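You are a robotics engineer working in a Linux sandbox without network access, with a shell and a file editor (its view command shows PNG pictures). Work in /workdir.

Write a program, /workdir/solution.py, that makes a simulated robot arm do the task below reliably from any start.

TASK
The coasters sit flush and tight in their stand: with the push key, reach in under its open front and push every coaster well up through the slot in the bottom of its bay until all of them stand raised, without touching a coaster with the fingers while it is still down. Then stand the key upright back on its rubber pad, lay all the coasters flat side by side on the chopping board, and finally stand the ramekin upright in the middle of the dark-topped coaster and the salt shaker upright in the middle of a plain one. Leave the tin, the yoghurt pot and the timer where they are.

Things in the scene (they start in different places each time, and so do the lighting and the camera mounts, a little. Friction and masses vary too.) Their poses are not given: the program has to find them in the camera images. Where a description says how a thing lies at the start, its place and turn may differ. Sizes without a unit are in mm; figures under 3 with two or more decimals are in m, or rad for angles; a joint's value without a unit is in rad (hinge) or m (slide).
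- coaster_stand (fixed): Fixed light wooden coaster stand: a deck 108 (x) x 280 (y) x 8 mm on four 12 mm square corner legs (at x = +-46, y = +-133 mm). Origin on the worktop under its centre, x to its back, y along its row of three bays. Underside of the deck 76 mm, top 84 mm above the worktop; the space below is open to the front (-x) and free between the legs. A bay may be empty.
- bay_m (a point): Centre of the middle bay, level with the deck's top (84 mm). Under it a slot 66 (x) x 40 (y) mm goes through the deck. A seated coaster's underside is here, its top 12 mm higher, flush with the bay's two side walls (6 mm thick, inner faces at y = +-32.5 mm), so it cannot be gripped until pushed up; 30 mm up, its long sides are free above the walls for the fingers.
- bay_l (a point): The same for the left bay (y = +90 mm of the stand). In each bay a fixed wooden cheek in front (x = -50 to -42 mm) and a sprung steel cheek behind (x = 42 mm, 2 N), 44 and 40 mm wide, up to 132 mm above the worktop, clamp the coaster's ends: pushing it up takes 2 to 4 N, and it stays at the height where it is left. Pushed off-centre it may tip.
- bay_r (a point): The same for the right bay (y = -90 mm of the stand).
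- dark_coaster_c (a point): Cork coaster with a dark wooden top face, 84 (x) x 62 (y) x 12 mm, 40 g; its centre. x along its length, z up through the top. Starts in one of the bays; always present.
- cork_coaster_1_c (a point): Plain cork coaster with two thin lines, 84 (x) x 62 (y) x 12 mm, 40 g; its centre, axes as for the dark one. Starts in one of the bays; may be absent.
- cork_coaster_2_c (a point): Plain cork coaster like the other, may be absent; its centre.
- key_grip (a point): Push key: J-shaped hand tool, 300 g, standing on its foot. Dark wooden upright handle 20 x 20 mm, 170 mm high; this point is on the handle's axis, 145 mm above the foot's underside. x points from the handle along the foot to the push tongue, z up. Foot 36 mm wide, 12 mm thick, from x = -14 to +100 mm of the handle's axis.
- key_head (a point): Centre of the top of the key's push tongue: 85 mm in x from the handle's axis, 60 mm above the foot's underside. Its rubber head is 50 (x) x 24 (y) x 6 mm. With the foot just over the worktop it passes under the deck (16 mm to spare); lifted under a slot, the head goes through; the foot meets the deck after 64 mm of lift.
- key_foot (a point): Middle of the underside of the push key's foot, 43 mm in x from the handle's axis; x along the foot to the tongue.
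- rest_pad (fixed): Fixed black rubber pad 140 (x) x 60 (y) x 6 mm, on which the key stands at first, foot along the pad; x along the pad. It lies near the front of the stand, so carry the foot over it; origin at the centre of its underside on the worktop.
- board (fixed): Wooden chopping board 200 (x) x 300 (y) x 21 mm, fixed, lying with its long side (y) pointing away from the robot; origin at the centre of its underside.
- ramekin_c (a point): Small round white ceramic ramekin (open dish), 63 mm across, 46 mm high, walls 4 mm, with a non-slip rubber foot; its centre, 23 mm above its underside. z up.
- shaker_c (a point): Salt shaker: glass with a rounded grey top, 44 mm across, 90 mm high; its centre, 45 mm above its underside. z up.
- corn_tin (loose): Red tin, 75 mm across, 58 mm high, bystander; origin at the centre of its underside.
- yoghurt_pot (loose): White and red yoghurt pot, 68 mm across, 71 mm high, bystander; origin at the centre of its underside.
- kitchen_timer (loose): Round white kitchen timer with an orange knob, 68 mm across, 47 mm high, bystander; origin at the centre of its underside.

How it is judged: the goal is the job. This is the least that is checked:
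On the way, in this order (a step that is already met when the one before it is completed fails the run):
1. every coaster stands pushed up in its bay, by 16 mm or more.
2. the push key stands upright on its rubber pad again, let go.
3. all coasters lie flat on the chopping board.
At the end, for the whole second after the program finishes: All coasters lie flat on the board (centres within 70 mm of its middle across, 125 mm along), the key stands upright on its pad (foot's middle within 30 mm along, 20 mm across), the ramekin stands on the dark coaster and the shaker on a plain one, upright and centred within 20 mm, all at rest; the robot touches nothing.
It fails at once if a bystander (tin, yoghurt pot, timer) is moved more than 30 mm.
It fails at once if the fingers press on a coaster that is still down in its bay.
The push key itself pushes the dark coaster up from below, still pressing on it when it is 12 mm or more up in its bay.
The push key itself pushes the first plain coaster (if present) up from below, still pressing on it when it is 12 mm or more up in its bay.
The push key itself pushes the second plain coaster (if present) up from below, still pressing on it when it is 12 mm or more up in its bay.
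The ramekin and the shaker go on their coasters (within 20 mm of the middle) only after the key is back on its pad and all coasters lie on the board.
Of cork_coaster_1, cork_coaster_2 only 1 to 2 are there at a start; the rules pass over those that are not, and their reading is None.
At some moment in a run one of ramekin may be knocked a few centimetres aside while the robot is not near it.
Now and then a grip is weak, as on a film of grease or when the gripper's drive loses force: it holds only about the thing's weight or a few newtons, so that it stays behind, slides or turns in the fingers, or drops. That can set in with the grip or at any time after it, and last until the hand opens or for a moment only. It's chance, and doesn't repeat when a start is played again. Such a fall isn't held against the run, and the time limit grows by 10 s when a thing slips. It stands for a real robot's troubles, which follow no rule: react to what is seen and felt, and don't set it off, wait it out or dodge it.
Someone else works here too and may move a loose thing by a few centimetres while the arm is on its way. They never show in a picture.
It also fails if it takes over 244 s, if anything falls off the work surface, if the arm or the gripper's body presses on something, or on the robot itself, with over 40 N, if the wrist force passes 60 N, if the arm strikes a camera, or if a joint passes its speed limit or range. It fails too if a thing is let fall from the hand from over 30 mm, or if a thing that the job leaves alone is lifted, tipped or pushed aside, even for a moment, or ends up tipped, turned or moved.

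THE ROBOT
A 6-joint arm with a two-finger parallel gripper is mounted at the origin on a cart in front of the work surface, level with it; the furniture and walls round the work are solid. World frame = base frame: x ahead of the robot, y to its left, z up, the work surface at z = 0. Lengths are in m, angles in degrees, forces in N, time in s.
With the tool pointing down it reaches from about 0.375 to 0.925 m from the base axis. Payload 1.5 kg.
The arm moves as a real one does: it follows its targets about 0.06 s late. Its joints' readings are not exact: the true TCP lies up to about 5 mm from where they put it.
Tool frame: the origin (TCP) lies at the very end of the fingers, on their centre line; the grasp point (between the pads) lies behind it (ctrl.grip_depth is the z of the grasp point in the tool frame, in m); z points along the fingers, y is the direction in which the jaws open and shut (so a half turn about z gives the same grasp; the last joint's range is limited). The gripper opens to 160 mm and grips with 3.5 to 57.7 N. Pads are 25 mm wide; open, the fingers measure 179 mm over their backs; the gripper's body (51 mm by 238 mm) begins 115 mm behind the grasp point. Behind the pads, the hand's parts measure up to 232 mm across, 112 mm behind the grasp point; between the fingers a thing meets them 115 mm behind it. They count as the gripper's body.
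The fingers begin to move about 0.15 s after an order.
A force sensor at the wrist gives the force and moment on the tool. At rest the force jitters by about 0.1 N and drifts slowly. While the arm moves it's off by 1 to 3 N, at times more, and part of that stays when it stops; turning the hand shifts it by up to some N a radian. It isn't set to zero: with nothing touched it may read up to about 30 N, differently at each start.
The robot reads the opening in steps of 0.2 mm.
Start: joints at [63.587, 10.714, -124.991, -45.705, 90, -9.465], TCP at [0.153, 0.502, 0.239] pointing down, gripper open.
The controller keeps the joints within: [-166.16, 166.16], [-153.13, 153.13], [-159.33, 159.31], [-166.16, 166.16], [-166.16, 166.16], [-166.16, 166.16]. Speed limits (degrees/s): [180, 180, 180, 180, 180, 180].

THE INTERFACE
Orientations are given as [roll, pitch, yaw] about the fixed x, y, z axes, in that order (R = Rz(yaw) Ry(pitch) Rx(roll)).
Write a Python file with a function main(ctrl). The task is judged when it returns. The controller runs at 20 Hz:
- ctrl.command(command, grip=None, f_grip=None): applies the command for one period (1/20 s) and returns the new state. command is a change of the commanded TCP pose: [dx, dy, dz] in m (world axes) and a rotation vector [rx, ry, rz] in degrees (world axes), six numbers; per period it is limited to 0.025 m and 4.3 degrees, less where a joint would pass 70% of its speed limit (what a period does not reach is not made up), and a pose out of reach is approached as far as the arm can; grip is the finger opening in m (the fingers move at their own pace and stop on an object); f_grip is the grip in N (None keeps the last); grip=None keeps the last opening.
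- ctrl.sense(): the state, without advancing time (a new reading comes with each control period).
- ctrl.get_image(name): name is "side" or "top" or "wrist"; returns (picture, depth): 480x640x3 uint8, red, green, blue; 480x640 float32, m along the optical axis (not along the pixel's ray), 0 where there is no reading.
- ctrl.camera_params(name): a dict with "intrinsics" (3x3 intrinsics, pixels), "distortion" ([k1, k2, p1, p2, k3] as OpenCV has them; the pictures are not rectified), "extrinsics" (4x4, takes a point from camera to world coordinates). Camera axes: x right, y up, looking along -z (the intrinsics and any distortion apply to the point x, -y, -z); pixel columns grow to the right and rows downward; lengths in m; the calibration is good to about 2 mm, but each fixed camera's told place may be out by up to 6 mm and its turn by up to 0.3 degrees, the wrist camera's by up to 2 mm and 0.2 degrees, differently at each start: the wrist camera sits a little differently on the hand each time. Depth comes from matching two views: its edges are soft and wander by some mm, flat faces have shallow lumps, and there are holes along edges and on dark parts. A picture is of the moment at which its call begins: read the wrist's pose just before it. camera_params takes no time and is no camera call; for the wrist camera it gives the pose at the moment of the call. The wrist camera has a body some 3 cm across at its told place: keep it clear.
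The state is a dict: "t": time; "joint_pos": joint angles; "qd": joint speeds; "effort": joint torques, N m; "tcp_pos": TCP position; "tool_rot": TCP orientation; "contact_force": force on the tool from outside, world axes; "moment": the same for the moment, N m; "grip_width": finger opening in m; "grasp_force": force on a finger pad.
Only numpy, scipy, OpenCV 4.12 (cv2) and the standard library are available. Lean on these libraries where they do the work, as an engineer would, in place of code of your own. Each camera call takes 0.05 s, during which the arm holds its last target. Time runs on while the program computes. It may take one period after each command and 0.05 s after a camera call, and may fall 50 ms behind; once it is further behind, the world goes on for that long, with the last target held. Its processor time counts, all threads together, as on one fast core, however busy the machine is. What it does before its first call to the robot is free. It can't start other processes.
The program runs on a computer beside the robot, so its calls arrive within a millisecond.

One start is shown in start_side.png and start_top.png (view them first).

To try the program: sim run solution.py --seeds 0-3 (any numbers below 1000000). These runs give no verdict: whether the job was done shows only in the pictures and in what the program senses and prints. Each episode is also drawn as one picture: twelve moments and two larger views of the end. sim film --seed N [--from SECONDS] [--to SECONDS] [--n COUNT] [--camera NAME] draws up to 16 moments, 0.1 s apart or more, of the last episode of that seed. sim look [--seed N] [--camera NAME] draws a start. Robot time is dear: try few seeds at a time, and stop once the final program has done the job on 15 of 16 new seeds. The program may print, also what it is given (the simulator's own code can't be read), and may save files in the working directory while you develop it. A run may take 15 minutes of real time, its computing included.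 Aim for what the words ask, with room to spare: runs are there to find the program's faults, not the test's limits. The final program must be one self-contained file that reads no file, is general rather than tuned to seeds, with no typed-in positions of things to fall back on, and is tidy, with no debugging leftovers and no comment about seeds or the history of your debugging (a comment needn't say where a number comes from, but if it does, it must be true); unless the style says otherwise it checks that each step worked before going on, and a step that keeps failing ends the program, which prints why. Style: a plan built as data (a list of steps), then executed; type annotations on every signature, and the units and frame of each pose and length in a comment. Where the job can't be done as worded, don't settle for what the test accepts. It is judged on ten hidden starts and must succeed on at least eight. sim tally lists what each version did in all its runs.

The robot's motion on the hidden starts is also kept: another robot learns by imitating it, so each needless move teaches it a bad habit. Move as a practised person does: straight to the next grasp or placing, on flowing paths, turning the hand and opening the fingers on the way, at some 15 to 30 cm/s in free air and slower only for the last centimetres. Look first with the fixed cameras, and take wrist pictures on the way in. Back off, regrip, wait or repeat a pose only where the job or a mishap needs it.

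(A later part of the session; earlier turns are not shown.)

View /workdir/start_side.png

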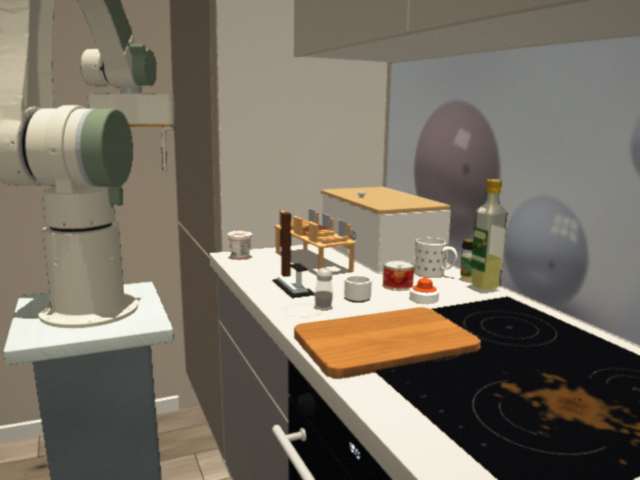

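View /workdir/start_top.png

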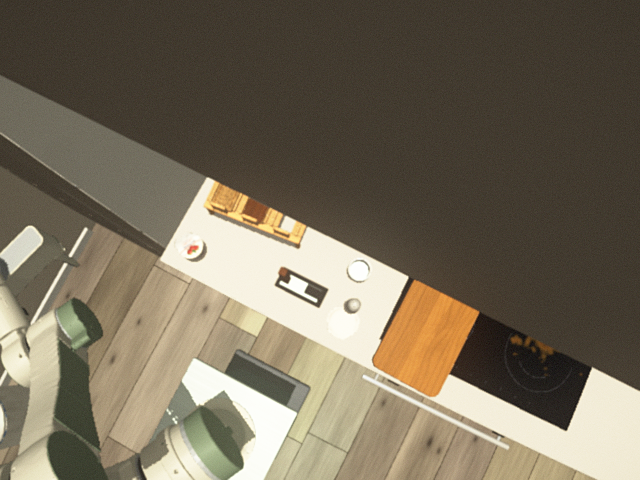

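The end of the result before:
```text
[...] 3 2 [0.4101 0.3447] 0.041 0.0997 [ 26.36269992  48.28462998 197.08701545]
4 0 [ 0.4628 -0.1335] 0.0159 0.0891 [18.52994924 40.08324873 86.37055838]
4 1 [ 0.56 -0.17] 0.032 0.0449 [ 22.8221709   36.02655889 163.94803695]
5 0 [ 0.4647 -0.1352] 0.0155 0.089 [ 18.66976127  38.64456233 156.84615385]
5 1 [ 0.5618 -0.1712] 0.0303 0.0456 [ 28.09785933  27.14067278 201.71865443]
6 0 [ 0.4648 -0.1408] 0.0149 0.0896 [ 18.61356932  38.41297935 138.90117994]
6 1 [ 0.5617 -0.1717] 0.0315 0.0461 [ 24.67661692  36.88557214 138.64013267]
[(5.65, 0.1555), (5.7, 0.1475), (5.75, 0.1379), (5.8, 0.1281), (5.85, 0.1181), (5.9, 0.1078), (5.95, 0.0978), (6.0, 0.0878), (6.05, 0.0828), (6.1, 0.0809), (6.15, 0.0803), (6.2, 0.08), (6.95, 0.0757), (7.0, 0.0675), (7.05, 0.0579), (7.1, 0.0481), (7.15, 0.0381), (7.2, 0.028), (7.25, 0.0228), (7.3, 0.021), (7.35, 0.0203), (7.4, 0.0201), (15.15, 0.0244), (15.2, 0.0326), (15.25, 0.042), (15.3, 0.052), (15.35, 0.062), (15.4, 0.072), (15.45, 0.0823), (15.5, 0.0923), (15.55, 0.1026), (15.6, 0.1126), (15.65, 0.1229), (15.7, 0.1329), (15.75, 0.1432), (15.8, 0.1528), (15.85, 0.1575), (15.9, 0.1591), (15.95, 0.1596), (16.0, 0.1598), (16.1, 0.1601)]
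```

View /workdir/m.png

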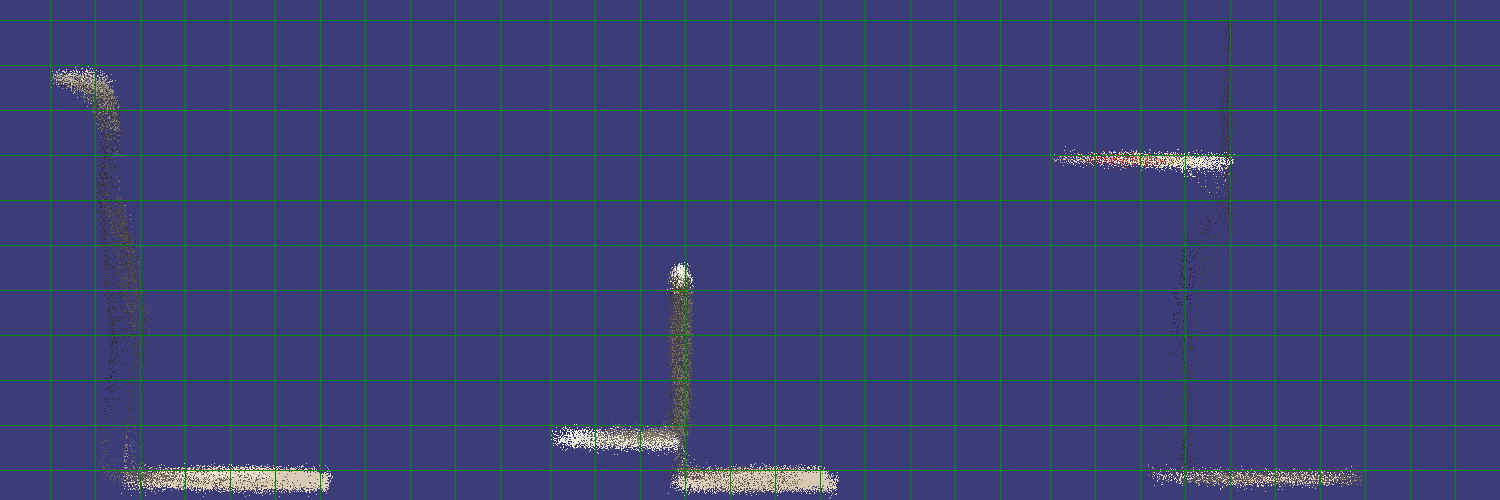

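```bash
cd /workdir; cat > solution.py <<'E'
"""Push the coasters out of their stand with the key, lay them on the board and set the table.

Units are m, rad, N and s unless a comment says otherwise. A pose is [x, y, z, yaw, pitch, roll]
with R = Rz(yaw) Ry(pitch) Rx(roll), in the world (base) frame unless a comment names another.
A thing's frame has its origin in the middle of its underside (the key's: under the handle's axis).
The hand frame has its origin at the TCP, x towards the wrist camera, y along the jaws and z back
up the fingers, so that a hand with zero pitch and roll points straight down.
"""
from __future__ import annotations

from collections import deque
from dataclasses import dataclass
from functools import partial
from itertools import product
from typing import Any, Callable, Sequence

import cv2
import numpy as np
from scipy import ndimage, sparse
from scipy.optimize import least_squares
from scipy.sparse.csgraph import dijkstra
from scipy.spatial.transform import Rotation

Array = np.ndarray


class Mishap(Exception):
    """Something did not go as planned; the step may be tried again."""


# ---------------------------------------------------------------------------------------- geometry

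def pose_at(x: float = 0.0, y: float = 0.0, z: float = 0.0,
            yaw: float = 0.0, pitch: float = 0.0, roll: float = 0.0) -> Array:
    """A pose (m, rad) from its parts."""
    return np.array([x, y, z, yaw, pitch, roll], float)


def rotation(angles: Array) -> Rotation:
    """The rotation(s) of [yaw, pitch, roll] (rad)."""
    return Rotation.from_euler("ZYX", angles)


def compose(frame: Array, local: Array) -> Array:
    """The pose(s) `local`, given in `frame`, in the frame that `frame` is given in."""
    outer = rotation(frame[..., 3:])
    angles = (outer * rotation(local[..., 3:])).as_euler("ZYX")
    return np.concatenate([frame[..., :3] + outer.apply(local[..., :3]), angles], axis=-1)


def invert(pose: Array) -> Array:
    """The pose of the outer frame in the frame `pose`."""
    back = rotation(pose[3:]).inv()
    return np.r_[-back.apply(pose[:3]), back.as_euler("ZYX")]


def to_local(frame: Array, points: Array) -> Array:
    """Points (m) of the outer frame, in `frame`."""
    return (points - frame[:3]) @ rotation(frame[3:]).as_matrix()


def to_outer(frame: Array, points: Array) -> Array:
    """Points (m) of `frame`, in the outer frame."""
    return points @ rotation(frame[3:]).as_matrix().T + frame[:3]


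def raised(pose: Array, height: float) -> Array:
    """`pose` moved `height` (m) up."""
    return pose + pose_at(z=height)


def levelled(pose: Array) -> Array:
    """`pose` without its pitch and roll."""
    return pose_at(*pose[:4])


def tilt(pose: Array) -> float:
    """Angle (rad) between the z axes of `pose` and of its outer frame."""
    return float(np.arccos(np.cos(pose[4]) * np.cos(pose[5])))


def half_turn(yaw: float) -> float:
    """`yaw` (rad) brought into +-90 degrees by half turns."""
    return (yaw + np.pi / 2) % np.pi - np.pi / 2


def lattice(*axes: Sequence[float]) -> Array:
    """Every combination of the values on `axes`, one to a row."""
    return np.array(list(product(*axes)), float)


def ring(radius: float, z: float, count: int = 12) -> Array:
    """Points (m) on a level circle round the z axis."""
    angle = np.linspace(0, 2 * np.pi, count, endpoint=False)
    return np.c_[radius * np.cos(angle), radius * np.sin(angle), np.full(count, z)]


class Boxes:
    """A solid made of boxes (x0, x1, y0, y1, z0, z1), given in mm in the thing's frame."""

    def __init__(self, boxes: Sequence[Sequence[float]]) -> None:
        bounds = np.array(boxes, float) / 1000
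        self.centres = (bounds[:, 0::2] + bounds[:, 1::2]) / 2  # m, thing's frame
        self.halves = (bounds[:, 1::2] - bounds[:, 0::2]) / 2  # m
        self.low, self.high = bounds[:, 0::2].min(0), bounds[:, 1::2].max(0)  # m, bounding box

    def distance(self, points: Array) -> Array:
        """Distance (m, negative inside) to the solid of points (m) in the thing's frame."""
        x, y, z = (np.abs(points[:, i] - self.centres[:, i, None]) - self.halves[:, i, None]
                   for i in range(3))
        outside = np.sqrt(np.maximum(x, 0) ** 2 + np.maximum(y, 0) ** 2 + np.maximum(z, 0) ** 2)
        return (outside + np.minimum(np.maximum(np.maximum(x, y), z), 0)).min(0)


class Turned:
    """A round thing whose outline is a line through (radius, z) points, given in mm."""

    def __init__(self, outline: Sequence[Sequence[float]]) -> None:
        self.outline = np.array(outline, float) / 1000  # m, thing's frame
        self.radius, height = self.outline.max(0)  # m
        self.low = np.array([-self.radius, -self.radius, 0.0])  # m, bounding box
        self.high = np.array([self.radius, self.radius, height])

    def distance(self, points: Array) -> Array:
        """Distance (m, negative inside) to the surface of points (m) in the thing's frame."""
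        start, (dr, dz) = self.outline[:-1], np.diff(self.outline, axis=0).T[..., None]
        r = np.hypot(points[:, 0], points[:, 1]) - start[:, :1]
        z = points[:, 2] - start[:, 1:]
        along = np.clip((r * dr + z * dz) / (dr ** 2 + dz ** 2), 0, 1)
        gap = np.hypot(r - along * dr, z - along * dz)
        return np.take_along_axis(np.copysign(gap, z * dr - r * dz), gap.argmin(0)[None], 0)[0]


Shape = Boxes | Turned

# -------------------------------------------------------------------------------------- the things

BAYS = (-0.09, 0.0, 0.09)  # m, y of the bays in the stand's frame, from the board's side on
DECK_TOP = 0.084  # m, z in the stand's frame
LEGS = [(x - 6, x + 6, y - 6, y + 6, 0, 76) for x in (-46, 46) for y in (-133, 133)]  # mm
STAND = Boxes([(-54, 54, -140, 140, 76, 84), *LEGS] + [
    (x0, x1, y - half, y + half, 84, top) for y in (-90, 0, 90) for x0, x1, half, top in
    ((-42, 42, 38.5, 96), (-50, -42, 22, 132), (42, 46, 20, 132), (47, 52, 21, 124))])
KEY = Boxes([(-10, 10, -10, 10, 0, 170), (-14, 100, -18, 18, 0, 12),
             (60, 110, -12, 12, 54, 60), (77, 93, -8, 8, 0, 54)])
PAD = Boxes([(-70, 70, -30, 30, 0, 6)])
BOARD = Boxes([(-150, 150, -100, 100, 0, 21)])  # x along its long side
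COASTER = Boxes([(-42, 42, -31, 31, 0, 12)])
RAMEKIN = Turned([(0, 9), (27.5, 9), (27.5, 46), (31.5, 46), (31.5, 0)])
SHAKER = Turned([(0, 90), (9, 89), (14, 85), (16.5, 78), (16.5, 64), (20.5, 48), (22, 30), (21, 0)])
KEY_HEAD = pose_at(0.085, 0, 0.060)  # middle of the head's top, key's frame
KEY_FOOT = pose_at(0.043)  # middle of the foot's underside, key's frame

# Points (m, thing's frame) that stand for a carried thing in collision checks.
PROBES = {
    KEY: np.r_[lattice(np.linspace(-0.014, 0.1, 7), (-0.018, 0.018), [0]), [[-0.014, 0, 0]],
               lattice((0.06, 0.085, 0.11), (-0.012, 0.012), [0.058]), [[0.11, 0, 0.058]],
               lattice((-0.01, 0.01), (-0.01, 0.01), [0.08])],
    COASTER: lattice(np.linspace(-0.042, 0.042, 4), (-0.031, 0, 0.031), [0]),
    RAMEKIN: np.r_[ring(RAMEKIN.radius, 0), [[0, 0, 0]]],
    SHAKER: ring(SHAKER.radius, 0, 8),
}


@dataclass(eq=False)
class Thing:
    """A thing in the scene and what is known of it."""
    name: str
    shape: Shape
    pose: Array | None = None  # world frame; None until it has been seen


@dataclass(eq=False)
class Coaster(Thing):
    """A coaster and how far it has come."""
    bay: float = 0.0  # m, y of its bay in the stand's frame
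    dark: bool = False
    pushed: bool = False


# --------------------------------------------------------------------------------------- the robot

PERIOD = 0.05  # s
FREE_SPEED, KEY_SPEED, NEAR_SPEED, TOUCH_SPEED = 0.28, 0.17, 0.11, 0.05  # m/s
TURN_SPEED = np.radians(70)  # rad/s
SMOOTHING = np.convolve(np.ones(5), np.ones(5)) / 25  # weights of the last periods' waypoints
FREE_FORCE, NEAR_FORCE = 18.0, 11.0  # N of unexpected force at which the arm stops
FINGER_THICKNESS = 0.0095  # m
BODY_START, BODY_HALF = 0.1265, 0.119  # m, the gripper's body: lowest z and largest y, hand frame
DOWN = Rotation.from_euler("x", np.pi)  # the tool frame in the hand frame

# The arm's links (m), fitted to its joint and TCP readings.
SHOULDER_HEIGHT, WRIST_OFFSET, WRIST_LINK, HAND_LENGTH = 0.3396, 0.0863, 0.2065, 0.2752
FOLDED_SPAN = 0.160  # m from the shoulder to the fourth joint with the elbow at its limit

# Points (m, hand frame) on the gripper's body, the wrist camera and the wrist.
BODY_PROBES = np.r_[
    lattice((-0.0255, 0.0255), np.linspace(-BODY_HALF, BODY_HALF, 7), [BODY_START]),
    lattice((-0.0255, 0.0255), (-BODY_HALF, BODY_HALF), [0.225]),
    lattice([0.09], (-0.01, 0.024), (0.18, 0.215)), ring(0.038, 0.33, 6)]


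def finger_probes(opening: float) -> Array:
    """Points (m, hand frame) on the fingertips at `opening` (m)."""
    inner, outer = opening / 2, opening / 2 + FINGER_THICKNESS
    return lattice((-0.0125, 0.0125), (-outer, -inner, inner, outer), [0])


def reach_margin(xyz: Array, angles: Array) -> Array:
    """How far (m) the arm could still fold with the hand at `xyz` (m), turned by `angles` (rad)."""
    up = rotation(angles).as_matrix()[..., 2]
    x, y, z = (xyz + HAND_LENGTH * up).T
    radius = np.sqrt(np.maximum(x ** 2 + y ** 2 - WRIST_OFFSET ** 2, 0))
    heading = np.arctan2(y, x) - np.arctan2(WRIST_OFFSET, radius)
    lean = np.arctan2(up[..., 0] * np.cos(heading) + up[..., 1] * np.sin(heading), up[..., 2])
    return np.hypot(np.maximum(radius - WRIST_LINK * np.cos(lean), 0),
                    z - SHOULDER_HEIGHT + WRIST_LINK * np.sin(lean)) - FOLDED_SPAN


class Arm:
    """Streams queued hand poses through a smoothing filter and watches force and grip."""

    def __init__(self, ctrl: Any) -> None:
        self.ctrl = ctrl
        self.state = ctrl.sense()
        self.target = self.pose  # commanded hand pose
        self.queue: deque[Array] = deque()  # hand poses still to come, one for each period
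        self.recent = deque([self.target] * len(SMOOTHING), maxlen=len(SMOOTHING))
        self.bias = self.state["contact_force"]  # N, reading with nothing touched
        self.force_limit = FREE_FORCE  # N
        self.opening: float | None = None  # m, ordered
        self.grip_force: float | None = None  # N, ordered
        self.held_width: float | None = None  # m, opening while a thing is held

    @property
    def pose(self) -> Array:
        """The measured hand pose."""
        turn = Rotation.from_euler("xyz", self.state["tool_rot"], degrees=True) * DOWN
        return np.r_[self.state["tcp_pos"], turn.as_euler("ZYX")]

    @property
    def end(self) -> Array:
        """The hand pose at which the queued motion ends."""
        return self.queue[-1] if self.queue else self.recent[-1]

    @property
    def width(self) -> float:
        """The measured opening (m)."""
        return self.state["grip_width"]

    def synchronise(self) -> None:
        """Take the resting hand's measured pose as the commanded one."""
        self.target = self.pose
        self.halt()

    def add(self, poses: Sequence[Array] | Array, speed: float | Array) -> int:
        """Queue a path through hand poses at `speed` (m/s, one or one a leg); gives its periods."""
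        path = np.vstack([self.end, *poses])
        legs = np.diff(path, axis=0)
        time = np.r_[0, np.cumsum(np.maximum(np.linalg.norm(legs[:, :3], axis=1) / speed,
                                             np.linalg.norm(legs[:, 3:], axis=1) / TURN_SPEED))]
        count = max(1, round(time[-1] / PERIOD))
        moments = np.linspace(0, time[-1], count + 1)[1:]
        self.queue.extend(np.column_stack([np.interp(moments, time, part) for part in path.T]))
        return count

    def tighten_corner(self, periods: int = 2) -> None:
        """Make the corner between the queued path and the next one sharper."""
        self.queue.extend([self.end] * periods)

    def tick(self) -> None:
        """Move on for one period."""
        self.recent.append(self.queue.popleft() if self.queue else self.recent[-1])
        target = SMOOTHING @ np.array(self.recent)
        turn = (rotation(target[3:]) * rotation(self.target[3:]).inv()).as_rotvec(degrees=True)
        self.state = self.ctrl.command(np.r_[target[:3] - self.target[:3], turn],
                                       self.opening, self.grip_force)
        self.target = target
        force = self.state["contact_force"] - self.bias
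        if np.linalg.norm(force) > self.force_limit:
            raise Mishap(f"the hand met a force of {np.linalg.norm(force):.0f} N")
        self.bias = self.bias + 0.03 * force
        if self.held_width is not None and self.width < self.held_width - 0.006:
            raise Mishap("the thing left the fingers")

    def run(self, left: int = 0) -> None:
        """Move on until `left` periods remain queued; the hand is then still under way."""
        while len(self.queue) > left:
            self.tick()

    def finish(self, early: int = 0) -> None:
        """Move on until the hand is at rest, or `early` periods before that."""
        self.run()
        for _ in range(len(SMOOTHING) - early):
            if np.array_equal(self.recent[early], self.recent[-1]):
                break
            self.tick()

    def halt(self) -> None:
        """Drop the queued motion and stay at the commanded pose."""
        self.queue.clear()
        self.recent.extend([self.target] * len(SMOOTHING))

    def close(self, force: float) -> None:
        """Close the fingers with `force` (N) and wait until they have stopped."""
        self.opening, self.grip_force = 0.0, force
        for period in range(30):
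            before = self.width
            self.tick()
            if period > 3 and before - self.width < 0.0005:
                break

    def release(self, opening: float) -> None:
        """Open the fingers to `opening` (m) and wait until they are nearly there."""
        self.opening, self.held_width = opening, None
        for _ in range(20):
            self.tick()
            if self.width > opening - 0.006:
                break


# -------------------------------------------------------------------------------------- perception

CELL = 0.004  # m, side of a cell of the height map
MAP_ORIGIN = np.array([0.0, -0.65])  # m, world xy of the map's first corner
MAP_SHAPE = (240, 325)  # cells along world x and y
MAP_TOP = 0.35  # m; only furniture is higher
POSITION, UPRIGHT, FULL = (0, 1, 2), (0, 1, 2, 3), (0, 1, 2, 3, 4, 5)  # parts of a pose to fit


def cells(xy: Array) -> tuple[Array, Array]:
    """Row and column in the height map of world points (m)."""
    return tuple(np.clip(((xy[..., i] - MAP_ORIGIN[i]) / CELL).astype(np.int32), 0, size - 1)
                 for i, size in enumerate(MAP_SHAPE))


def footprint(pose: Array, low: Array, high: Array, margin: float = 0.0) -> Array:
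    """The map cells under a box (corners in m in the frame `pose`) grown by `margin` (m)."""
    corners = to_outer(pose, lattice(*zip(low[:3] - margin, high[:3] + margin)))
    hull = cv2.convexHull(np.column_stack(cells(corners)[::-1]))
    return cv2.fillConvexPoly(np.zeros(MAP_SHAPE, np.uint8), hull, 1).astype(bool)


@dataclass
class Cloud:
    """Coloured points."""
    points: Array  # m, world frame
    colours: Array  # red, green, blue, 0 to 255

    def __getitem__(self, keep: Array) -> Cloud:
        return Cloud(self.points[keep], self.colours[keep])

    def __len__(self) -> int:
        return len(self.points)

    def between(self, low: float, high: float) -> Cloud:
        """The points whose world z lies between two heights (m)."""
        return self[(self.points[:, 2] > low) & (self.points[:, 2] < high)]

    def around(self, centre: Array, radius: float) -> Cloud:
        """The points within `radius` (m) of the upright line through `centre` (m, world frame)."""
        return self[np.hypot(*(self.points[:, :2] - centre[:2]).T) < radius]

    def woody(self) -> Array:
        """Which points are as brown as wood or cork."""
        red, green, blue = self.colours.T
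        return (blue < 0.62 * red) & (green < 0.97 * red) & (green > 0.3 * red) & (red > 12)

    def redness(self) -> float:
        """Red over green: high for the dark wood, whatever the light."""
        return float(np.median(self.colours[:, 0] / (self.colours[:, 1] + 1)))

    def clumps(self, bridge: int = 1) -> list[Cloud]:
        """The groups that hang together as seen from above, largest first."""
        where = cells(self.points)
        mask = np.zeros(MAP_SHAPE, np.uint8)
        mask[where] = 1
        labels = cv2.connectedComponents(cv2.dilate(mask, np.ones((bridge, bridge))))[1][where]
        sizes = np.bincount(labels, minlength=1)
        return [self[labels == label] for label in np.argsort(-sizes)[:8] if sizes[label] > 8]

    def heights(self, floor: float) -> Array:
        """The map of the highest point in each cell (m over world z `floor`; -1 where unseen)."""
        top = np.full(MAP_SHAPE, -1.0)
        np.maximum.at(top, cells(self.points), self.points[:, 2] - floor)
        return top


class Camera:
    """Turns a camera's pictures into point clouds."""

    def __init__(self, ctrl: Any, name: str, stride: int) -> None:
        self.ctrl, self.name, self.stride = ctrl, name, stride
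        params = ctrl.camera_params(name)
        pixels = np.mgrid[:480:stride, :640:stride][::-1].reshape(2, -1).T.astype(np.float32)
        x, y = cv2.undistortPoints(pixels[:, None], params["intrinsics"],
                                   params["distortion"])[:, 0].T
        self.rays = np.c_[x, -y, -np.ones_like(x)]  # camera frame, at unit depth

    def cloud(self) -> Cloud:
        """Take a picture; points on blurred depth edges and below the worktop are left out."""
        placement = self.ctrl.camera_params(self.name)["extrinsics"]  # camera to world, m
        picture, depth = self.ctrl.get_image(self.name)
        block = np.ones((3, 3))
        step = cv2.dilate(depth, block) - cv2.erode(np.where(depth > 0, depth, np.inf), block)
        every = np.s_[::self.stride, ::self.stride]
        keep = ((depth > 0) & (step < 0.03 * depth))[every].ravel()
        points = self.rays[keep] * depth[every].ravel()[keep, None]
        colours = picture[every].reshape(-1, 3)[keep].astype(np.float32)
        return Cloud(points @ placement[:3, :3].T + placement[:3, 3], colours).between(-0.02, 1.0)


def fit(shape: Shape, points: Array, guess: Array, free: Sequence[int]) -> tuple[Array, int]:
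    """Fit the `free` parts of a pose to world points (m); also counts the points that agree."""
    pose, free = guess.copy(), list(free)
    unit = np.array([1, 1, 1, 10, 10, 10])[free]  # a rad weighs as much as 0.1 m

    def misfit(change: Array, near: Array) -> Array:
        pose[free] = guess[free] + change * unit
        return np.r_[shape.distance(to_local(pose, near)), 0.15 * change]

    change = np.zeros(len(free))
    for gate in (0.014, 0.005):  # m, how far from the surface a point may lie
        near = points[np.abs(shape.distance(to_local(pose, points))) < gate]
        if len(near) < 20:
            return guess, 0
        change = least_squares(misfit, change, args=(near[::len(near) // 700 + 1],), loss="soft_l1",
                               f_scale=0.002, x_scale=0.01, xtol=1e-2, max_nfev=7).x
        pose[free] = guess[free] + change * unit
    return pose, int(np.sum(np.abs(shape.distance(to_local(pose, near))) < 0.003))


def rectangle(points: Array) -> tuple[Array, float, Array]:
    """Centre (m), heading of the long side (rad) and sides (m, long first) round xy points (m)."""
    centre, sides, degrees = cv2.minAreaRect(points[:, :2].astype(np.float32))
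    heading = np.radians(degrees) + (np.pi / 2 if sides[0] < sides[1] else 0)
    return np.array(centre), half_turn(heading), np.sort(sides)[::-1]


def coaster_pose(points: Array) -> Array | None:
    """The pose of the coaster whose top face these world points (m) show, if they show one."""
    face = points
    for gate in (0.005, 0.003, 0.0022):  # m from the face's plane
        centre = face.mean(0)
        normal = np.linalg.eigh(np.cov(face.T))[1][:, 0]
        face = points[np.abs((points - centre) @ normal) < gate]
        if len(face) < 100:
            return None
    x, y, z = normal * np.sign(normal[2])
    plane = pose_at(*centre, 0, np.arctan2(x, z), -np.arcsin(y))
    middle, heading, sides = rectangle(to_local(plane, face))
    if not (0.066 < sides[0] < 0.096 and 0.048 < sides[1] < 0.072):
        return None
    return compose(plane, pose_at(*middle, -COASTER.high[2], heading))


def spot_round(shape: Turned, heights: Array, allowed: Array) -> tuple[float, Array]:
    """Score (1 at best) and world xy (m) of the best match in a map of heights over its support."""
    span = np.arange(-12, 13) * CELL  # m from the thing's axis
    radius = np.hypot(span[:, None], span)
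    crest = shape.outline[shape.outline[:, 1] > shape.high[2] - 0.002, 0]  # m, radii of its top
    share = (np.maximum(heights, 0) / shape.high[2]).astype(np.float32)
    filled = np.minimum(share, 1)
    zones = [((radius > crest.min() - 0.002) & (radius < crest.max() + 0.002),
              filled - 3 * np.maximum(share - 1.12, 0)),
             (radius < crest.min() - 0.012, -filled),
             ((radius > shape.radius + 0.007) & (radius < shape.radius + 0.015), -filled)]
    score = sum(cv2.filter2D(value, -1, zone / zone.sum()) for zone, value in zones if zone.any())
    best = np.unravel_index(np.argmax(np.where(allowed, score, -np.inf)), MAP_SHAPE)
    return float(score[best]), MAP_ORIGIN + (np.array(best) + 0.5) * CELL


class Scene:
    """What the cameras have shown: the furniture, a height map and the poses of the things."""

    def __init__(self, clouds: Sequence[Cloud]) -> None:
        """Take in the first look of the fixed cameras, the better view last."""
        self.floor = 0.0  # m, world z of the worktop as the wrist camera sees it
        self.heights = np.zeros(MAP_SHAPE)  # m over the worktop
        self.stand, self.board = Thing("stand", STAND), Thing("board", BOARD)
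        self.key, self.pad = Thing("key", KEY), Thing("pad", PAD)
        self.ramekin, self.shaker = Thing("ramekin", RAMEKIN), Thing("shaker", SHAKER)
        self.coasters: list[Coaster] = []
        self.measure_furniture(np.vstack([cloud.points for cloud in clouds]))
        clouds = [self.on_worktop(cloud) for cloud in clouds]
        for cloud in clouds:
            cloud.points[:, 2] -= self.worktop_height(cloud)
            self.update_map(cloud)
        both = Cloud(np.vstack([c.points for c in clouds]), np.vstack([c.colours for c in clouds]))
        self.find_board(both)
        self.find_stand(both)
        if not self.find_key(both):
            raise Mishap("the key is not to be seen")

    def measure_furniture(self, points: Array) -> None:
        """Measure the worktop's edge, the cabinet on its left and the cupboard over it."""
        x, y, z = points[(points[:, 0] > 0.3) & (points[:, 0] < 0.85)].T  # m, clear of the robot
        self.edge = np.percentile(x[np.abs(z) < 0.015], 0.3)  # m, world x of the worktop's edge
        self.wall = np.median(y[(z > 0.25) & (z < 0.45) & (x > self.edge + 0.05) & (y > 0)
                                & (x < 0.7)])  # m, world y of the cabinet's side
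        over = (z > MAP_TOP) & (y < self.wall - 0.05) & (x > self.edge + 0.05)
        self.cupboard = np.percentile([x[over], z[over]], 3, axis=1)  # m, world x, z of its corner

    def on_worktop(self, cloud: Cloud) -> Cloud:
        """The points on and over the worktop, without the furniture."""
        x, y, z = cloud.points.T
        return cloud[(x > self.edge - 0.01) & (x < 0.95) & (y < self.wall - 0.012)
                     & (y > MAP_ORIGIN[1]) & (z < MAP_TOP)]

    def worktop_height(self, cloud: Cloud) -> float:
        """World z (m) of the bare worktop in a cloud."""
        low = cloud.between(-0.015, 0.012)
        bare = low.points[low.colours[:, 2] > 60, 2]
        return float(np.median(bare)) if len(bare) > 500 else self.floor

    def update_map(self, cloud: Cloud) -> Array:
        """Overwrite the height map where the cloud shows it; gives the cloud's own map."""
        seen = cloud.heights(self.floor)
        np.copyto(self.heights, seen, where=seen > -1)
        return seen

    def take_in(self, cloud: Cloud, carried: Thing | None) -> Cloud:
        """Bring the map up to date with a wrist cloud; gives its points over the worktop."""
        x, y, z = cloud.points.T
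        side = y[(np.abs(y - self.wall) < 0.015) & (z > 0.085) & (x > self.edge + 0.03)]
        if len(side) > 300:
            self.wall = float(np.median(side))
        cloud = self.on_worktop(cloud)
        self.floor = self.worktop_height(cloud)
        self.update_map(cloud if carried is None else cloud[~self.shows(carried, cloud, 0.02)])
        return cloud.between(self.floor + 0.0035, MAP_TOP)

    @staticmethod
    def shows(thing: Thing, cloud: Cloud, gap: float) -> Array:
        """Which points lie within `gap` (m) of a thing."""
        local = to_local(thing.pose, cloud.points)
        near = np.all((local > thing.shape.low - gap) & (local < thing.shape.high + gap), axis=1)
        near[near] = thing.shape.distance(local[near]) < gap
        return near

    def without_others(self, cloud: Cloud, thing: Thing) -> Cloud:
        """The points that the stand, the board, the pad and the coasters do not explain."""
        for other in (self.board, self.pad, self.stand, *self.coasters):
            if other is not thing and other.pose is not None:
                cloud = cloud[~self.shows(other, cloud, 0.004)]
        return cloud

    def refine(self, thing: Thing, cloud: Cloud) -> None:
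        """Improve the pose of a fixed thing, if the cloud shows enough of it."""
        points = cloud.points[self.shows(thing, cloud, 0.014) & cloud.woody()]
        pose, support = fit(thing.shape, points[::len(points) // 2000 + 1], thing.pose, UPRIGHT)
        if support > 600:
            thing.pose = pose

    def find_board(self, cloud: Cloud) -> None:
        """Find the board: the largest wooden face at its height."""
        level = cloud.between(0.015, 0.028)
        for clump in level[level.woody()].clumps(2):
            centre, heading, sides = rectangle(clump.points)
            if np.allclose(sides, 2 * BOARD.high[:2], atol=0.04):
                self.board.pose = pose_at(*centre, 0, heading)
                return
        raise Mishap("the board is not to be seen")

    def find_stand(self, cloud: Cloud) -> None:
        """Find the stand: the wooden clump at its deck's height that its shape fits best."""
        level = cloud.between(0.07, 0.14)
        best = 0
        for clump in level[level.woody()].clumps(6)[:2]:
            centre, heading, _ = rectangle(clump.points)
            for shift in (-0.015, 0.015):  # m along the row of bays
                guess = compose(pose_at(*centre, 0, half_turn(heading + np.pi / 2)), pose_at(y=shift))
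                pose, support = fit(STAND, clump.points, guess, (0, 1, 3))
                if support > best:
                    best, self.stand.pose = support, pose
        if best < 100:
            raise Mishap("the stand is not to be seen")

    def find_key(self, cloud: Cloud) -> bool:
        """Find the standing key by the top of its handle, then by where its foot points."""
        level = cloud.between(self.floor + 0.142, self.floor + 0.2)
        for clump in level[level.woody()].clumps(2):
            centre, _, sides = rectangle(clump.points)
            if sides[0] > 0.045 or clump.redness() < 1.4:
                continue
            base = np.percentile(clump.points[:, 2], 95) - KEY.high[2]  # m, world z of its foot
            base = np.clip(base, self.floor, self.floor + PAD.high[2])
            near = cloud.around(centre, 0.125).between(base + 0.005, MAP_TOP)
            steel = near.points[~near.woody()]
            steel = steel[::len(steel) // 500 + 1]
            guesses = [pose_at(*centre, base, yaw) for yaw in np.radians(np.arange(-180, 180, 8))]
            votes = [np.sum(np.abs(KEY.distance(to_local(g, steel))) < 0.005) for g in guesses]
            pose, support = fit(KEY, self.without_others(near, self.key).points,
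                                guesses[np.argmax(votes)], UPRIGHT)
            if support > 40:
                self.key.pose = pose
                return True
        return False

    def find_pad(self, cloud: Cloud) -> None:
        """Find the black pad round the key's foot."""
        low = cloud.around(compose(self.key.pose, KEY_FOOT), 0.14).between(-1, self.floor + 0.009)
        for clump in low[low.colours.max(1) < 45].clumps(3):
            centre, heading, sides = rectangle(clump.points)
            if np.allclose(sides, 2 * PAD.high[:2], atol=0.012):
                along_key = self.key.pose[3] + half_turn(heading - self.key.pose[3])
                self.pad.pose = pose_at(*centre, np.median(clump.points[:, 2]) - PAD.high[2],
                                        along_key)
                return

    def find_seated_coasters(self, cloud: Cloud) -> None:
        """See which bays hold a coaster and which of them is the dark one."""
        x, y, z = to_local(self.stand.pose, cloud.points).T
        tops = {bay: cloud[(np.abs(x) < 0.03) & (np.abs(y - bay) < 0.016)
                           & (np.abs(z - DECK_TOP - COASTER.high[2]) < 0.005)] for bay in BAYS}
        redness = {bay: top.redness() for bay, top in tops.items() if len(top) > 60}
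        if len(redness) < 2:
            raise Mishap("fewer than two coasters are to be seen in the stand")
        for bay in redness:
            dark = bay == max(redness, key=redness.get)
            name = "dark coaster" if dark else f"plain coaster from bay {BAYS.index(bay) + 1}"
            seat = compose(self.stand.pose, pose_at(0, bay, DECK_TOP))
            self.coasters.append(Coaster(name, COASTER, seat, bay, dark))

    def find_coaster(self, coaster: Coaster, cloud: Cloud, radius: float) -> bool:
        """Find a coaster within `radius` (m) of where it was."""
        near = cloud.around(coaster.pose, radius + 0.055)
        near = self.without_others(near[near.woody()], coaster)
        poses = [coaster_pose(clump.points) for clump in near.clumps() if len(clump) > 100]
        poses = [pose for pose in poses if pose is not None]
        if poses:
            coaster.pose = poses[np.argmin([np.hypot(*(p - coaster.pose)[:2]) for p in poses])]
        return bool(poses)

    def spot(self, thing: Thing, heights: Array, radius: float) -> Array | None:
        """Rough pose of a standing round thing in a height map, within `radius` (m) of its last."""
        allowed = ~(footprint(self.stand.pose, STAND.low, STAND.high, 0.01)
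                    | footprint(self.key.pose, KEY.low, KEY.high))
        supports = [0.0]  # m over the worktop
        if thing.pose is not None:
            allowed &= footprint(levelled(thing.pose), np.zeros(3), np.zeros(3), radius)
            supports += [BOARD.high[2], BOARD.high[2] + COASTER.high[2]]
        matches = [spot_round(thing.shape, heights - support, allowed) for support in supports]
        best = np.argmax([score for score, _ in matches])
        score, centre = matches[best]
        return pose_at(*centre, self.floor + supports[best]) if score > 0.3 else None

    def find_round(self, thing: Thing, cloud: Cloud, radius: float) -> bool:
        """Find the standing ramekin or shaker within `radius` (m) of where it was."""
        guess = self.spot(thing, cloud.heights(self.floor), radius)
        if guess is None:
            return False
        near = cloud.around(guess, thing.shape.radius + 0.01).between(guess[2] + 0.005, MAP_TOP)
        pose, support = fit(thing.shape, near.points, guess, POSITION)
        if support < max(60, 0.6 * len(near)):
            return False
        thing.pose = pose
        return True

    def find(self, thing: Thing, cloud: Cloud, radius: float = 0.07) -> bool:
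        """Find a loose thing that is not in the hand within `radius` (m) of where it was."""
        if thing is self.key:
            return self.find_key(cloud.around(thing.pose, radius + 0.13))
        if isinstance(thing, Coaster):
            return self.find_coaster(thing, cloud, radius)
        return self.find_round(thing, cloud, radius)

    def follow(self, thing: Thing, cloud: Cloud) -> bool:
        """Find a thing in the hand, near where it ought to be."""
        if isinstance(thing, Coaster):
            return self.find_coaster(thing, cloud[self.shows(thing, cloud, 0.025)], 0.02)
        near = self.without_others(cloud[self.shows(thing, cloud, 0.025)], thing)
        pose, support = fit(thing.shape, near.points, thing.pose,
                            FULL if thing is self.key else (0, 1, 2, 4, 5))
        if support < max(60, 0.5 * len(near)):
            return False
        thing.pose = pose
        return True

    def in_bay(self, coaster: Coaster) -> bool:
        """Whether a coaster is between the cheeks of its bay."""
        x, y, z = to_local(self.stand.pose, coaster.pose[:3])
        return abs(x) < 0.012 and abs(y - coaster.bay) < 0.04 and 0.07 < z < 0.135

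    def erase(self, thing: Thing) -> None:
        """Take a thing off the height map."""
        self.heights[footprint(thing.pose, thing.shape.low, thing.shape.high, 0.006)] = 0


# ---------------------------------------------------------------------------------------- planning

CARRY_HEIGHT = 0.011  # m, key's foot over the worktop: midway between the pad and the deck
PUSH_LIFT = 0.033  # m that a coaster is pushed up
WALL_GAP = 0.007  # m kept between the gripper's body and the cabinet


class Space:
    """The level distance from any point to the nearest obstacle at its height."""

    def __init__(self, scene: Scene, ignored: Thing | None = None) -> None:
        self.scene = scene
        stand = scene.stand.pose
        tops = np.where(scene.heights > 0.014, scene.heights, -1.0)  # m over the worktop
        if ignored is not None:
            tops[footprint(ignored.pose, ignored.shape.low, ignored.shape.high, 0.006)] = -1
        tops[footprint(stand, STAND.low, STAND.high, 0.012)] = -1
        for leg in np.array(LEGS) / 1000:
            tops[footprint(stand, leg[0::2], leg[1::2])] = DECK_TOP
        deck = footprint(stand, STAND.low, STAND.high)
        cabinet_row, cabinet_column = cells(np.array([scene.edge, scene.wall]))
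        tops[cabinet_row:, cabinet_column:] = np.inf
        bottoms = np.r_[np.arange(-0.005, 0.2, 0.01), 0.225, 0.26, 0.36, scene.cupboard[1] - 0.008]
        self.layer_of_mm = np.searchsorted(bottoms, np.arange(1000) / 1000 + 1e-4) - 1
        self.layers = np.empty((len(bottoms), *MAP_SHAPE), np.float32)  # m
        for layer, bottom in zip(self.layers, bottoms):
            blocked = tops > bottom - 0.008
            if 0.07 < bottom < STAND.high[2] + 0.008:
                blocked |= deck
            if bottom == bottoms[-1]:
                blocked[cells(scene.cupboard)[0]:] = True
            layer[:] = (cv2.distanceTransform((~blocked).view(np.uint8), cv2.DIST_L2, 5) - 0.5) * CELL

    def clearance(self, xyz: Array, angles: Array, probes: Array) -> Array:
        """Room (m) round `probes` (m, hand frame) with the hand at `xyz` (m), turned by `angles`."""
        arms = probes @ np.swapaxes(rotation(angles).as_matrix(), -1, -2)
        points = xyz[:, None].astype(np.float32) + arms.astype(np.float32)
        millimetres = np.clip(((points[..., 2] - self.scene.floor) * 1000).astype(np.int32), 0, 999)
        room = self.layers[(self.layer_of_mm[millimetres], *cells(points))].min(1)
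        return np.minimum(room, 2 * reach_margin(xyz, angles))

    def room(self, poses: Array, probes: Array) -> Array:
        """Room (m) round `probes` (m, hand frame) at each of the hand poses."""
        return self.clearance(poses[:, :3], poses[:, 3:], probes)

    def arch(self, start: Array, goal: Array, probes: Array, rise: float = 0.0) -> Array:
        """The shortest clear curve of hand poses that bulges up (by `rise` m or more) or aside."""
        t = np.linspace(0, 1, 26)[:, None]
        progress = t ** 3 * (10 - 15 * t + 6 * t ** 2)
        line = start + progress * (goal - start)
        way = (goal - start)[:2]  # m, world frame
        length = np.linalg.norm(way)
        aside = 4 * progress * (1 - progress) * pose_at(-way[1], way[0]) / max(length, 1e-6)
        first = (1 - progress - (1 - t) ** 5) * pose_at(z=1)
        second = (progress - t ** 5) * pose_at(z=1)
        ends = self.room(np.array([start, goal]), probes)
        wanted = np.minimum(0.02, np.minimum(ends[0] + 0.2 * length * progress,
                                             ends[1] + 0.2 * length * (1 - progress)))[:, 0] - 0.004
        lifts = np.array([0, 0.02, 0.045, 0.075, 0.11, 0.16]) + min(rise, length / 3)  # m
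        bulges = lattice(lifts, lifts, np.array([0, -1, 1, -2, 2, -3, 3]) * min(0.04, length / 6))
        curves = line + np.tensordot(bulges, np.array([first, second, aside]), 1)
        lengths = np.linalg.norm(np.diff(curves[..., :3], axis=1), axis=2).sum(1)
        for batch in np.split(np.argsort(lengths), [8, 40, 120]):
            room = self.room(curves[batch].reshape(-1, 6), probes).reshape(len(batch), -1)
            clear = np.all(room >= wanted, axis=1)
            if clear.any():
                return curves[batch[clear.argmax()], 1:]
        raise Mishap("there is no clear way for the hand")


class KeyRouter:
    """Finds low, clear ways for the upright key. Its places are [x, y, z, yaw], stand's frame."""

    LEVELS = (CARRY_HEIGHT, 0.06, 0.105, 0.148)  # m, heights at which the foot may travel
    SCALE = np.array([1, 1, 1.5, 0.09])  # what a m or a rad of each part of a place costs
    ROOMY, TIGHT = 0.016, 0.003  # m of room: as much as is wanted, as little as will do

    def __init__(self, space: Space, grasp: Array) -> None:
        """`grasp` is the hand's pose in the key's frame."""
        self.space, self.grasp, self.stand = space, grasp, space.scene.stand.pose
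        self.probes = np.r_[BODY_PROBES, finger_probes(0.02), to_local(grasp, PROBES[KEY])]

    def place(self, key_pose: Array) -> Array:
        """The place of a key pose."""
        return compose(invert(self.stand), key_pose)[:4]

    def hand_poses(self, places: Array) -> Array:
        """The hand poses that hold the key at `places`."""
        yaw = places[:, 3] + self.stand[3]
        x, y, z = self.grasp[:3]
        poses = np.tile(self.grasp, (len(places), 1))
        poses[:, :3] = to_outer(self.stand, places[:, :3]) + np.c_[
            x * np.cos(yaw) - y * np.sin(yaw), x * np.sin(yaw) + y * np.cos(yaw), np.full_like(yaw, z)]
        poses[:, 3] += yaw
        return poses

    def room(self, places: Array) -> Array:
        """Room (m) round key and hand; a foot near the worktop's edge counts as tight."""
        poses = self.hand_poses(places)
        same_turn = np.ptp(places[:, 3]) == 0
        room = self.space.clearance(poses[:, :3], poses[0, 3:] if same_turn else poses[:, 3:],
                                    self.probes)
        foot = (to_outer(self.stand, places[:, :3])[:, 0]
                + KEY_FOOT[0] * np.cos(places[:, 3] + self.stand[3]))  # m, world x
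        return np.minimum(room, np.maximum(foot - self.space.scene.edge, 2 * self.TIGHT))

    def under(self, bay: float) -> Array:
        """The place with the head under a bay's slot; turned a little only if that makes room."""
        shifts = lattice((0, 0.003, -0.003), np.radians([0, 4, -4, 8, -8]))  # m along x, rad
        shift, yaw = shifts.T
        places = np.c_[shift - KEY_HEAD[0] * np.cos(yaw), bay - KEY_HEAD[0] * np.sin(yaw),
                       np.full_like(yaw, CARRY_HEIGHT), yaw]
        merit = np.minimum(self.room(places), 0.007) - 0.5 * np.abs(shift) - 0.02 * np.abs(yaw)
        return places[np.argmax(merit)]

    def route(self, start: Array, goal: Array, breathe: Callable[[], None]) -> Array:
        """Hand poses from one place to another; `breathe` is called between spells of work."""
        places = np.linspace(start, goal, 30)
        room = self.room(places)
        if room.min() < max(self.TIGHT, min(room[0], room[-1], self.ROOMY) - CELL):
            places = self.pull_taut(self.search(start, goal, breathe), breathe)
        return self.hand_poses(places)

    def search(self, start: Array, goal: Array, breathe: Callable[[], None]) -> Array:
        """The cheapest chain of places on a grid."""
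        low, high = np.minimum(start, goal), np.maximum(start, goal)
        axes = [np.arange(-0.205, max(high[0] + 0.06, 0), 0.01),
                np.arange(min(round(low[1], 2) - 0.08, -0.3), max(high[1] + 0.08, 0.15), 0.01),
                np.array(self.LEVELS), np.arange(low[3] // 0.2 - 1, high[3] // 0.2 + 3) * 0.2]
        grid = np.stack(np.meshgrid(*axes, indexing="ij"), axis=-1)
        room = np.empty(grid.shape[:-1])
        for turn in range(len(axes[3])):
            room[..., turn] = self.room(grid[..., turn, :].reshape(-1, 4)).reshape(room.shape[:-1])
            if turn % 3 == 2:
                breathe()
        places, index = grid.reshape(-1, 4), np.arange(room.size).reshape(room.shape)
        free = room.ravel() > self.TIGHT
        toll = 1 + 6 * np.maximum(1 - room.ravel() / self.ROOMY, 0) ** 2 + 12 * places[:, 2]
        edges = []
        for move in ((1, 0, 0, 0), (0, 1, 0, 0), (1, 1, 0, 0), (1, -1, 0, 0), (0, 0, 1, 0),
                     (0, 0, 0, 1)):
            here, there = (index[tuple(slice(max(-way * m, 0), size - max(way * m, 0))
                                       for m, size in zip(move, room.shape))].ravel()
                           for way in (1, -1))
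            usable = free[here] & free[there]
            here, there = here[usable], there[usable]
            length = np.linalg.norm((places[here] - places[there]) * self.SCALE, axis=1)
            edges.append((length * (toll[here] + toll[there]), here, there))
        breathe()
        cost, here, there = map(np.concatenate, zip(*edges))
        first, node = (np.argmin(np.linalg.norm((places - end) * self.SCALE, axis=1) + ~free)
                       for end in (start, goal))
        _, previous = dijkstra(sparse.csr_matrix((cost, (here, there)), shape=(room.size,) * 2),
                               directed=False, indices=first, return_predecessors=True)
        breathe()
        chain = [goal, places[node]]
        while node != first:
            node = previous[node]
            if node < 0:
                raise Mishap("there is no clear way for the key")
            chain.append(places[node])
        return np.array([start, *chain[::-1]])

    def pull_taut(self, chain: Array, breathe: Callable[[], None]) -> Array:
        """Straighten a chain of places as far as that costs no room."""
        along = np.r_[0, np.cumsum(np.linalg.norm(np.diff(chain, axis=0) * self.SCALE, axis=1))]
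        even = np.linspace(0, along[-1], 32)
        places = np.column_stack([np.interp(even, along, part) for part in chain.T])
        parts = np.r_[np.ones((1, 4)), 1 - np.eye(4), np.eye(4)][:, None]
        for sweep in range(60):
            inner = places[1:-1]
            pull = 0.8 * ((places[:-2] + places[2:]) / 2 - inner)
            options = np.r_[inner + parts * pull, inner[None]]
            room = self.room(options.reshape(-1, 4)).reshape(options.shape[:2])
            allowed = room >= np.minimum(room[-1], self.ROOMY)
            gain = np.linalg.norm((options - inner) * self.SCALE, axis=2)
            places[1:-1] = options[np.argmax(np.where(allowed, gain, -1), 0), np.arange(len(inner))]
            if sweep % 20 == 19:
                breathe()
        return places
E
cat > off.py <<'E'
import sys,pickle,time,numpy as np,cv2
import solution as S
class Mock:
    def __init__(s,d): s.d=d
    def camera_params(s,n): return s.d[n][2]
    def get_image(s,n): return s.d[n][:2]
def scene(seed):
    m=Mock(pickle.load(open(f'data/s{seed}.pkl','rb')))
    return S.Scene([S.Camera(m,n,1).cloud() for n in('side','top')])
def draw(sc):
    h=cv2.applyColorMap(np.clip(sc.heights/0.2*255,0,255).astype(np.uint8),cv2.COLORMAP_TURBO)
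    h=cv2.resize(h,None,fx=2,fy=2,interpolation=cv2.INTER_NEAREST)
    for t in [sc.stand,sc.board,sc.key,sc.pad,sc.ramekin,sc.shaker,*sc.coasters]:
        if t.pose is None: continue
        lo,hi=t.shape.low,t.shape.high
        c=S.to_outer(t.pose,np.array([[lo[0],lo[1],0],[hi[0],lo[1],0],[hi[0],hi[1],0],[lo[0],hi[1],0]]))
        cv2.polylines(h,[np.round((c[:,:2]-S.MAP_ORIGIN)[:,::-1]/S.CELL*2).astype(np.int32)],True,(255,255,255) if t is not sc.shaker else (255,0,255))
    return h
def crop(h): return np.ascontiguousarray(h[150:400,80:540][::-1,::-1])
if __name__=='__main__':
    ims=[]
    for seed in range(40):
        t=time.process_time()
        try: sc=scene(seed)
        except S.Mishap as e: print(seed,e);ims.append(np.zeros((250,460,3),np.uint8));continue
        t=time.process_time()-t
        for th in (sc.ramekin,sc.shaker): th.pose=sc.spot(th,sc.heights,1)
        f=lambda p:None if p is None else np.r_[p[:3].round(3),np.degrees(p[3]).round(1)].tolist()
        print(seed,round(t,2),'edge %.3f wall %.3f'%(sc.edge,sc.wall),sc.cupboard.round(3),f(sc.stand.pose),f(sc.key.pose),f(sc.board.pose))
        im=crop(draw(sc));cv2.putText(im,str(seed),(5,20),0,.7,(255,255,255),2);ims.append(im)
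    for k in (0,1): cv2.imwrite(f'm{k}.png',np.vstack([np.hstack(ims[i:i+4]) for i in range(20*k,20*k+20,4)]))
E
OMP_NUM_THREADS=1 OPENBLAS_NUM_THREADS=1 python3 off.py
```

```text
0 0.47 edge 0.337 wall 0.380 [0.6   0.561] [0.521, 0.193, 0.0, -4.7] [0.485, -0.007, 0.007, -94.0] [0.51, -0.344, 0.0, 1.6]
1 the key is not to be seen
2 the key is not to be seen
3 0.29 edge 0.340 wall 0.380 [0.601 0.562] [0.558, 0.022, 0.0, 3.4] [0.45, -0.002, 0.004, -94.9] [0.5, -0.361, 0.0, -4.1]
4 0.3 edge 0.337 wall 0.382 [0.599 0.565] [0.577, 0.179, 0.0, -5.1] [0.417, 0.102, 0.005, -87.1] [0.499, -0.347, 0.0, -3.0]
5 0.41 edge 0.335 wall 0.380 [0.596 0.571] [0.548, 0.163, 0.0, -6.7] [0.467, -0.013, 0.007, -91.5] [0.489, -0.379, 0.0, -4.4]
6 the key is not to be seen
7 0.29 edge 0.336 wall 0.387 [0.597 0.567] [0.593, 0.206, 0.0, -4.2] [0.442, 0.134, 0.006, -87.5] [0.507, -0.353, 0.0, 0.6]
8 the key is not to be seen
9 0.32 edge 0.335 wall 0.383 [0.597 0.563] [0.596, 0.106, 0.0, -2.1] [0.446, 0.111, 0.006, -88.5] [0.5, -0.342, 0.0, -1.7]
10 the key is not to be seen
11 the key is not to be seen
12 the key is not to be seen
13 0.28 edge 0.335 wall 0.378 [0.599 0.566] [0.581, 0.144, 0.0, -4.0] [0.428, -0.001, 0.006, -89.5] [0.497, -0.355, 0.0, -3.3]
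14 0.39 edge 0.336 wall 0.384 [0.596 0.565] [0.579, 0.129, 0.0, 3.7] [0.441, 0.094, 0.007, -96.0] [0.506, -0.376, 0.0, 5.1]
15 0.39 edge 0.336 wall 0.381 [0.599 0.563] [0.537, 0.071, 0.0, 4.1] [0.45, 0.078, 0.009, -93.8] [0.494, -0.357, 0.0, -5.5]
16 the key is not to be seen
17 0.33 edge 0.333 wall 0.381 [0.593 0.566] [0.521, 0.057, 0.0, -0.5] [0.414, 0.122, 0.005, -86.8] [0.498, -0.384, 0.0, -2.1]
18 0.37 edge 0.336 wall 0.385 [0.598 0.571] [0.588, 0.06, 0.0, -3.6] [0.462, 0.064, 0.008, -82.8] [0.494, -0.358, 0.0, -5.4]
19 the key is not to be seen
20 0.29 edge 0.339 wall 0.381 [0.596 0.565] [0.491, 0.138, 0.0, 0.5] [0.42, -0.071, 0.008, -94.1] [0.507, -0.379, 0.0, -1.8]
21 0.34 edge 0.335 wall 0.383 [0.598 0.559] [0.575, 0.01, 0.0, -1.9] [0.473, 0.096, 0.006, -98.1] [0.504, -0.379, 0.0, 1.7]
22 the key is not to be seen
23 0.35 edge 0.335 wall 0.378 [0.596 0.565] [0.555, 0.07, 0.0, -4.0] [0.441, 0.181, 0.007, -87.4] [0.497, -0.357, 0.0, -2.1]
24 0.3 edge 0.337 wall 0.381 [0.595 0.564] [0.49, 0.154, 0.0, -0.8] [0.429, -0.044, 0.005, -88.7] [0.504, -0.38, 0.0, -0.4]
25 the key is not to be seen
26 the key is not to be seen
27 0.31 edge 0.338 wall 0.381 [0.602 0.566] [0.471, 0.139, 0.0, -1.3] [0.428, -0.046, 0.007, -84.7] [0.496, -0.348, 0.0, -6.5]
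28 0.36 edge 0.337 wall 0.386 [0.598 0.563] [0.57, 0.075, 0.0, 6.1] [0.441, 0.115, 0.006, -88.8] [0.507, -0.374, 0.0, -4.2]
29 the key is not to be seen
30 0.34 edge 0.340 wall 0.382 [0.595 0.567] [0.465, 0.113, 0.0, 2.6] [0.54, 0.131, 0.009, -87.3] [0.507, -0.383, 0.0, 2.1]
31 0.33 edge 0.332 wall 0.383 [0.596 0.565] [0.586, 0.176, 0.0, -0.7] [0.506, -0.024, 0.005, -86.3] [0.497, -0.373, 0.0, 4.6]
32 0.29 edge 0.338 wall 0.384 [0.6   0.568] [0.453, 0.057, 0.0, -12.9] [0.56, 0.107, 0.01, -95.7] [0.51, -0.367, 0.0, 4.2]
33 the key is not to be seen
34 0.29 edge 0.339 wall 0.380 [0.604 0.565] [0.585, 0.06, 0.0, -0.6] [0.476, -0.04, 0.007, -90.7] [0.509, -0.368, 0.0, 6.3]
35 the key is not to be seen
36 0.37 edge 0.336 wall 0.381 [0.597 0.568] [0.445, 0.103, 0.0, -4.7] [0.55, 0.11, 0.005, -89.7] [0.493, -0.374, 0.0, -2.0]
37 the key is not to be seen
38 0.36 edge 0.340 wall 0.379 [0.602 0.57 ] [0.586, 0.081, 0.0, 1.3] [0.435, 0.029, 0.006, -87.8] [0.504, -0.358, 0.0, -2.4]
39 0.36 edge 0.344 wall 0.382 [0.606 0.564] [0.516, 0.196, 0.0, -1.6] [0.47, -0.014, 0.006, -87.2] [0.502, -0.377, 0.0, -0.3]
```

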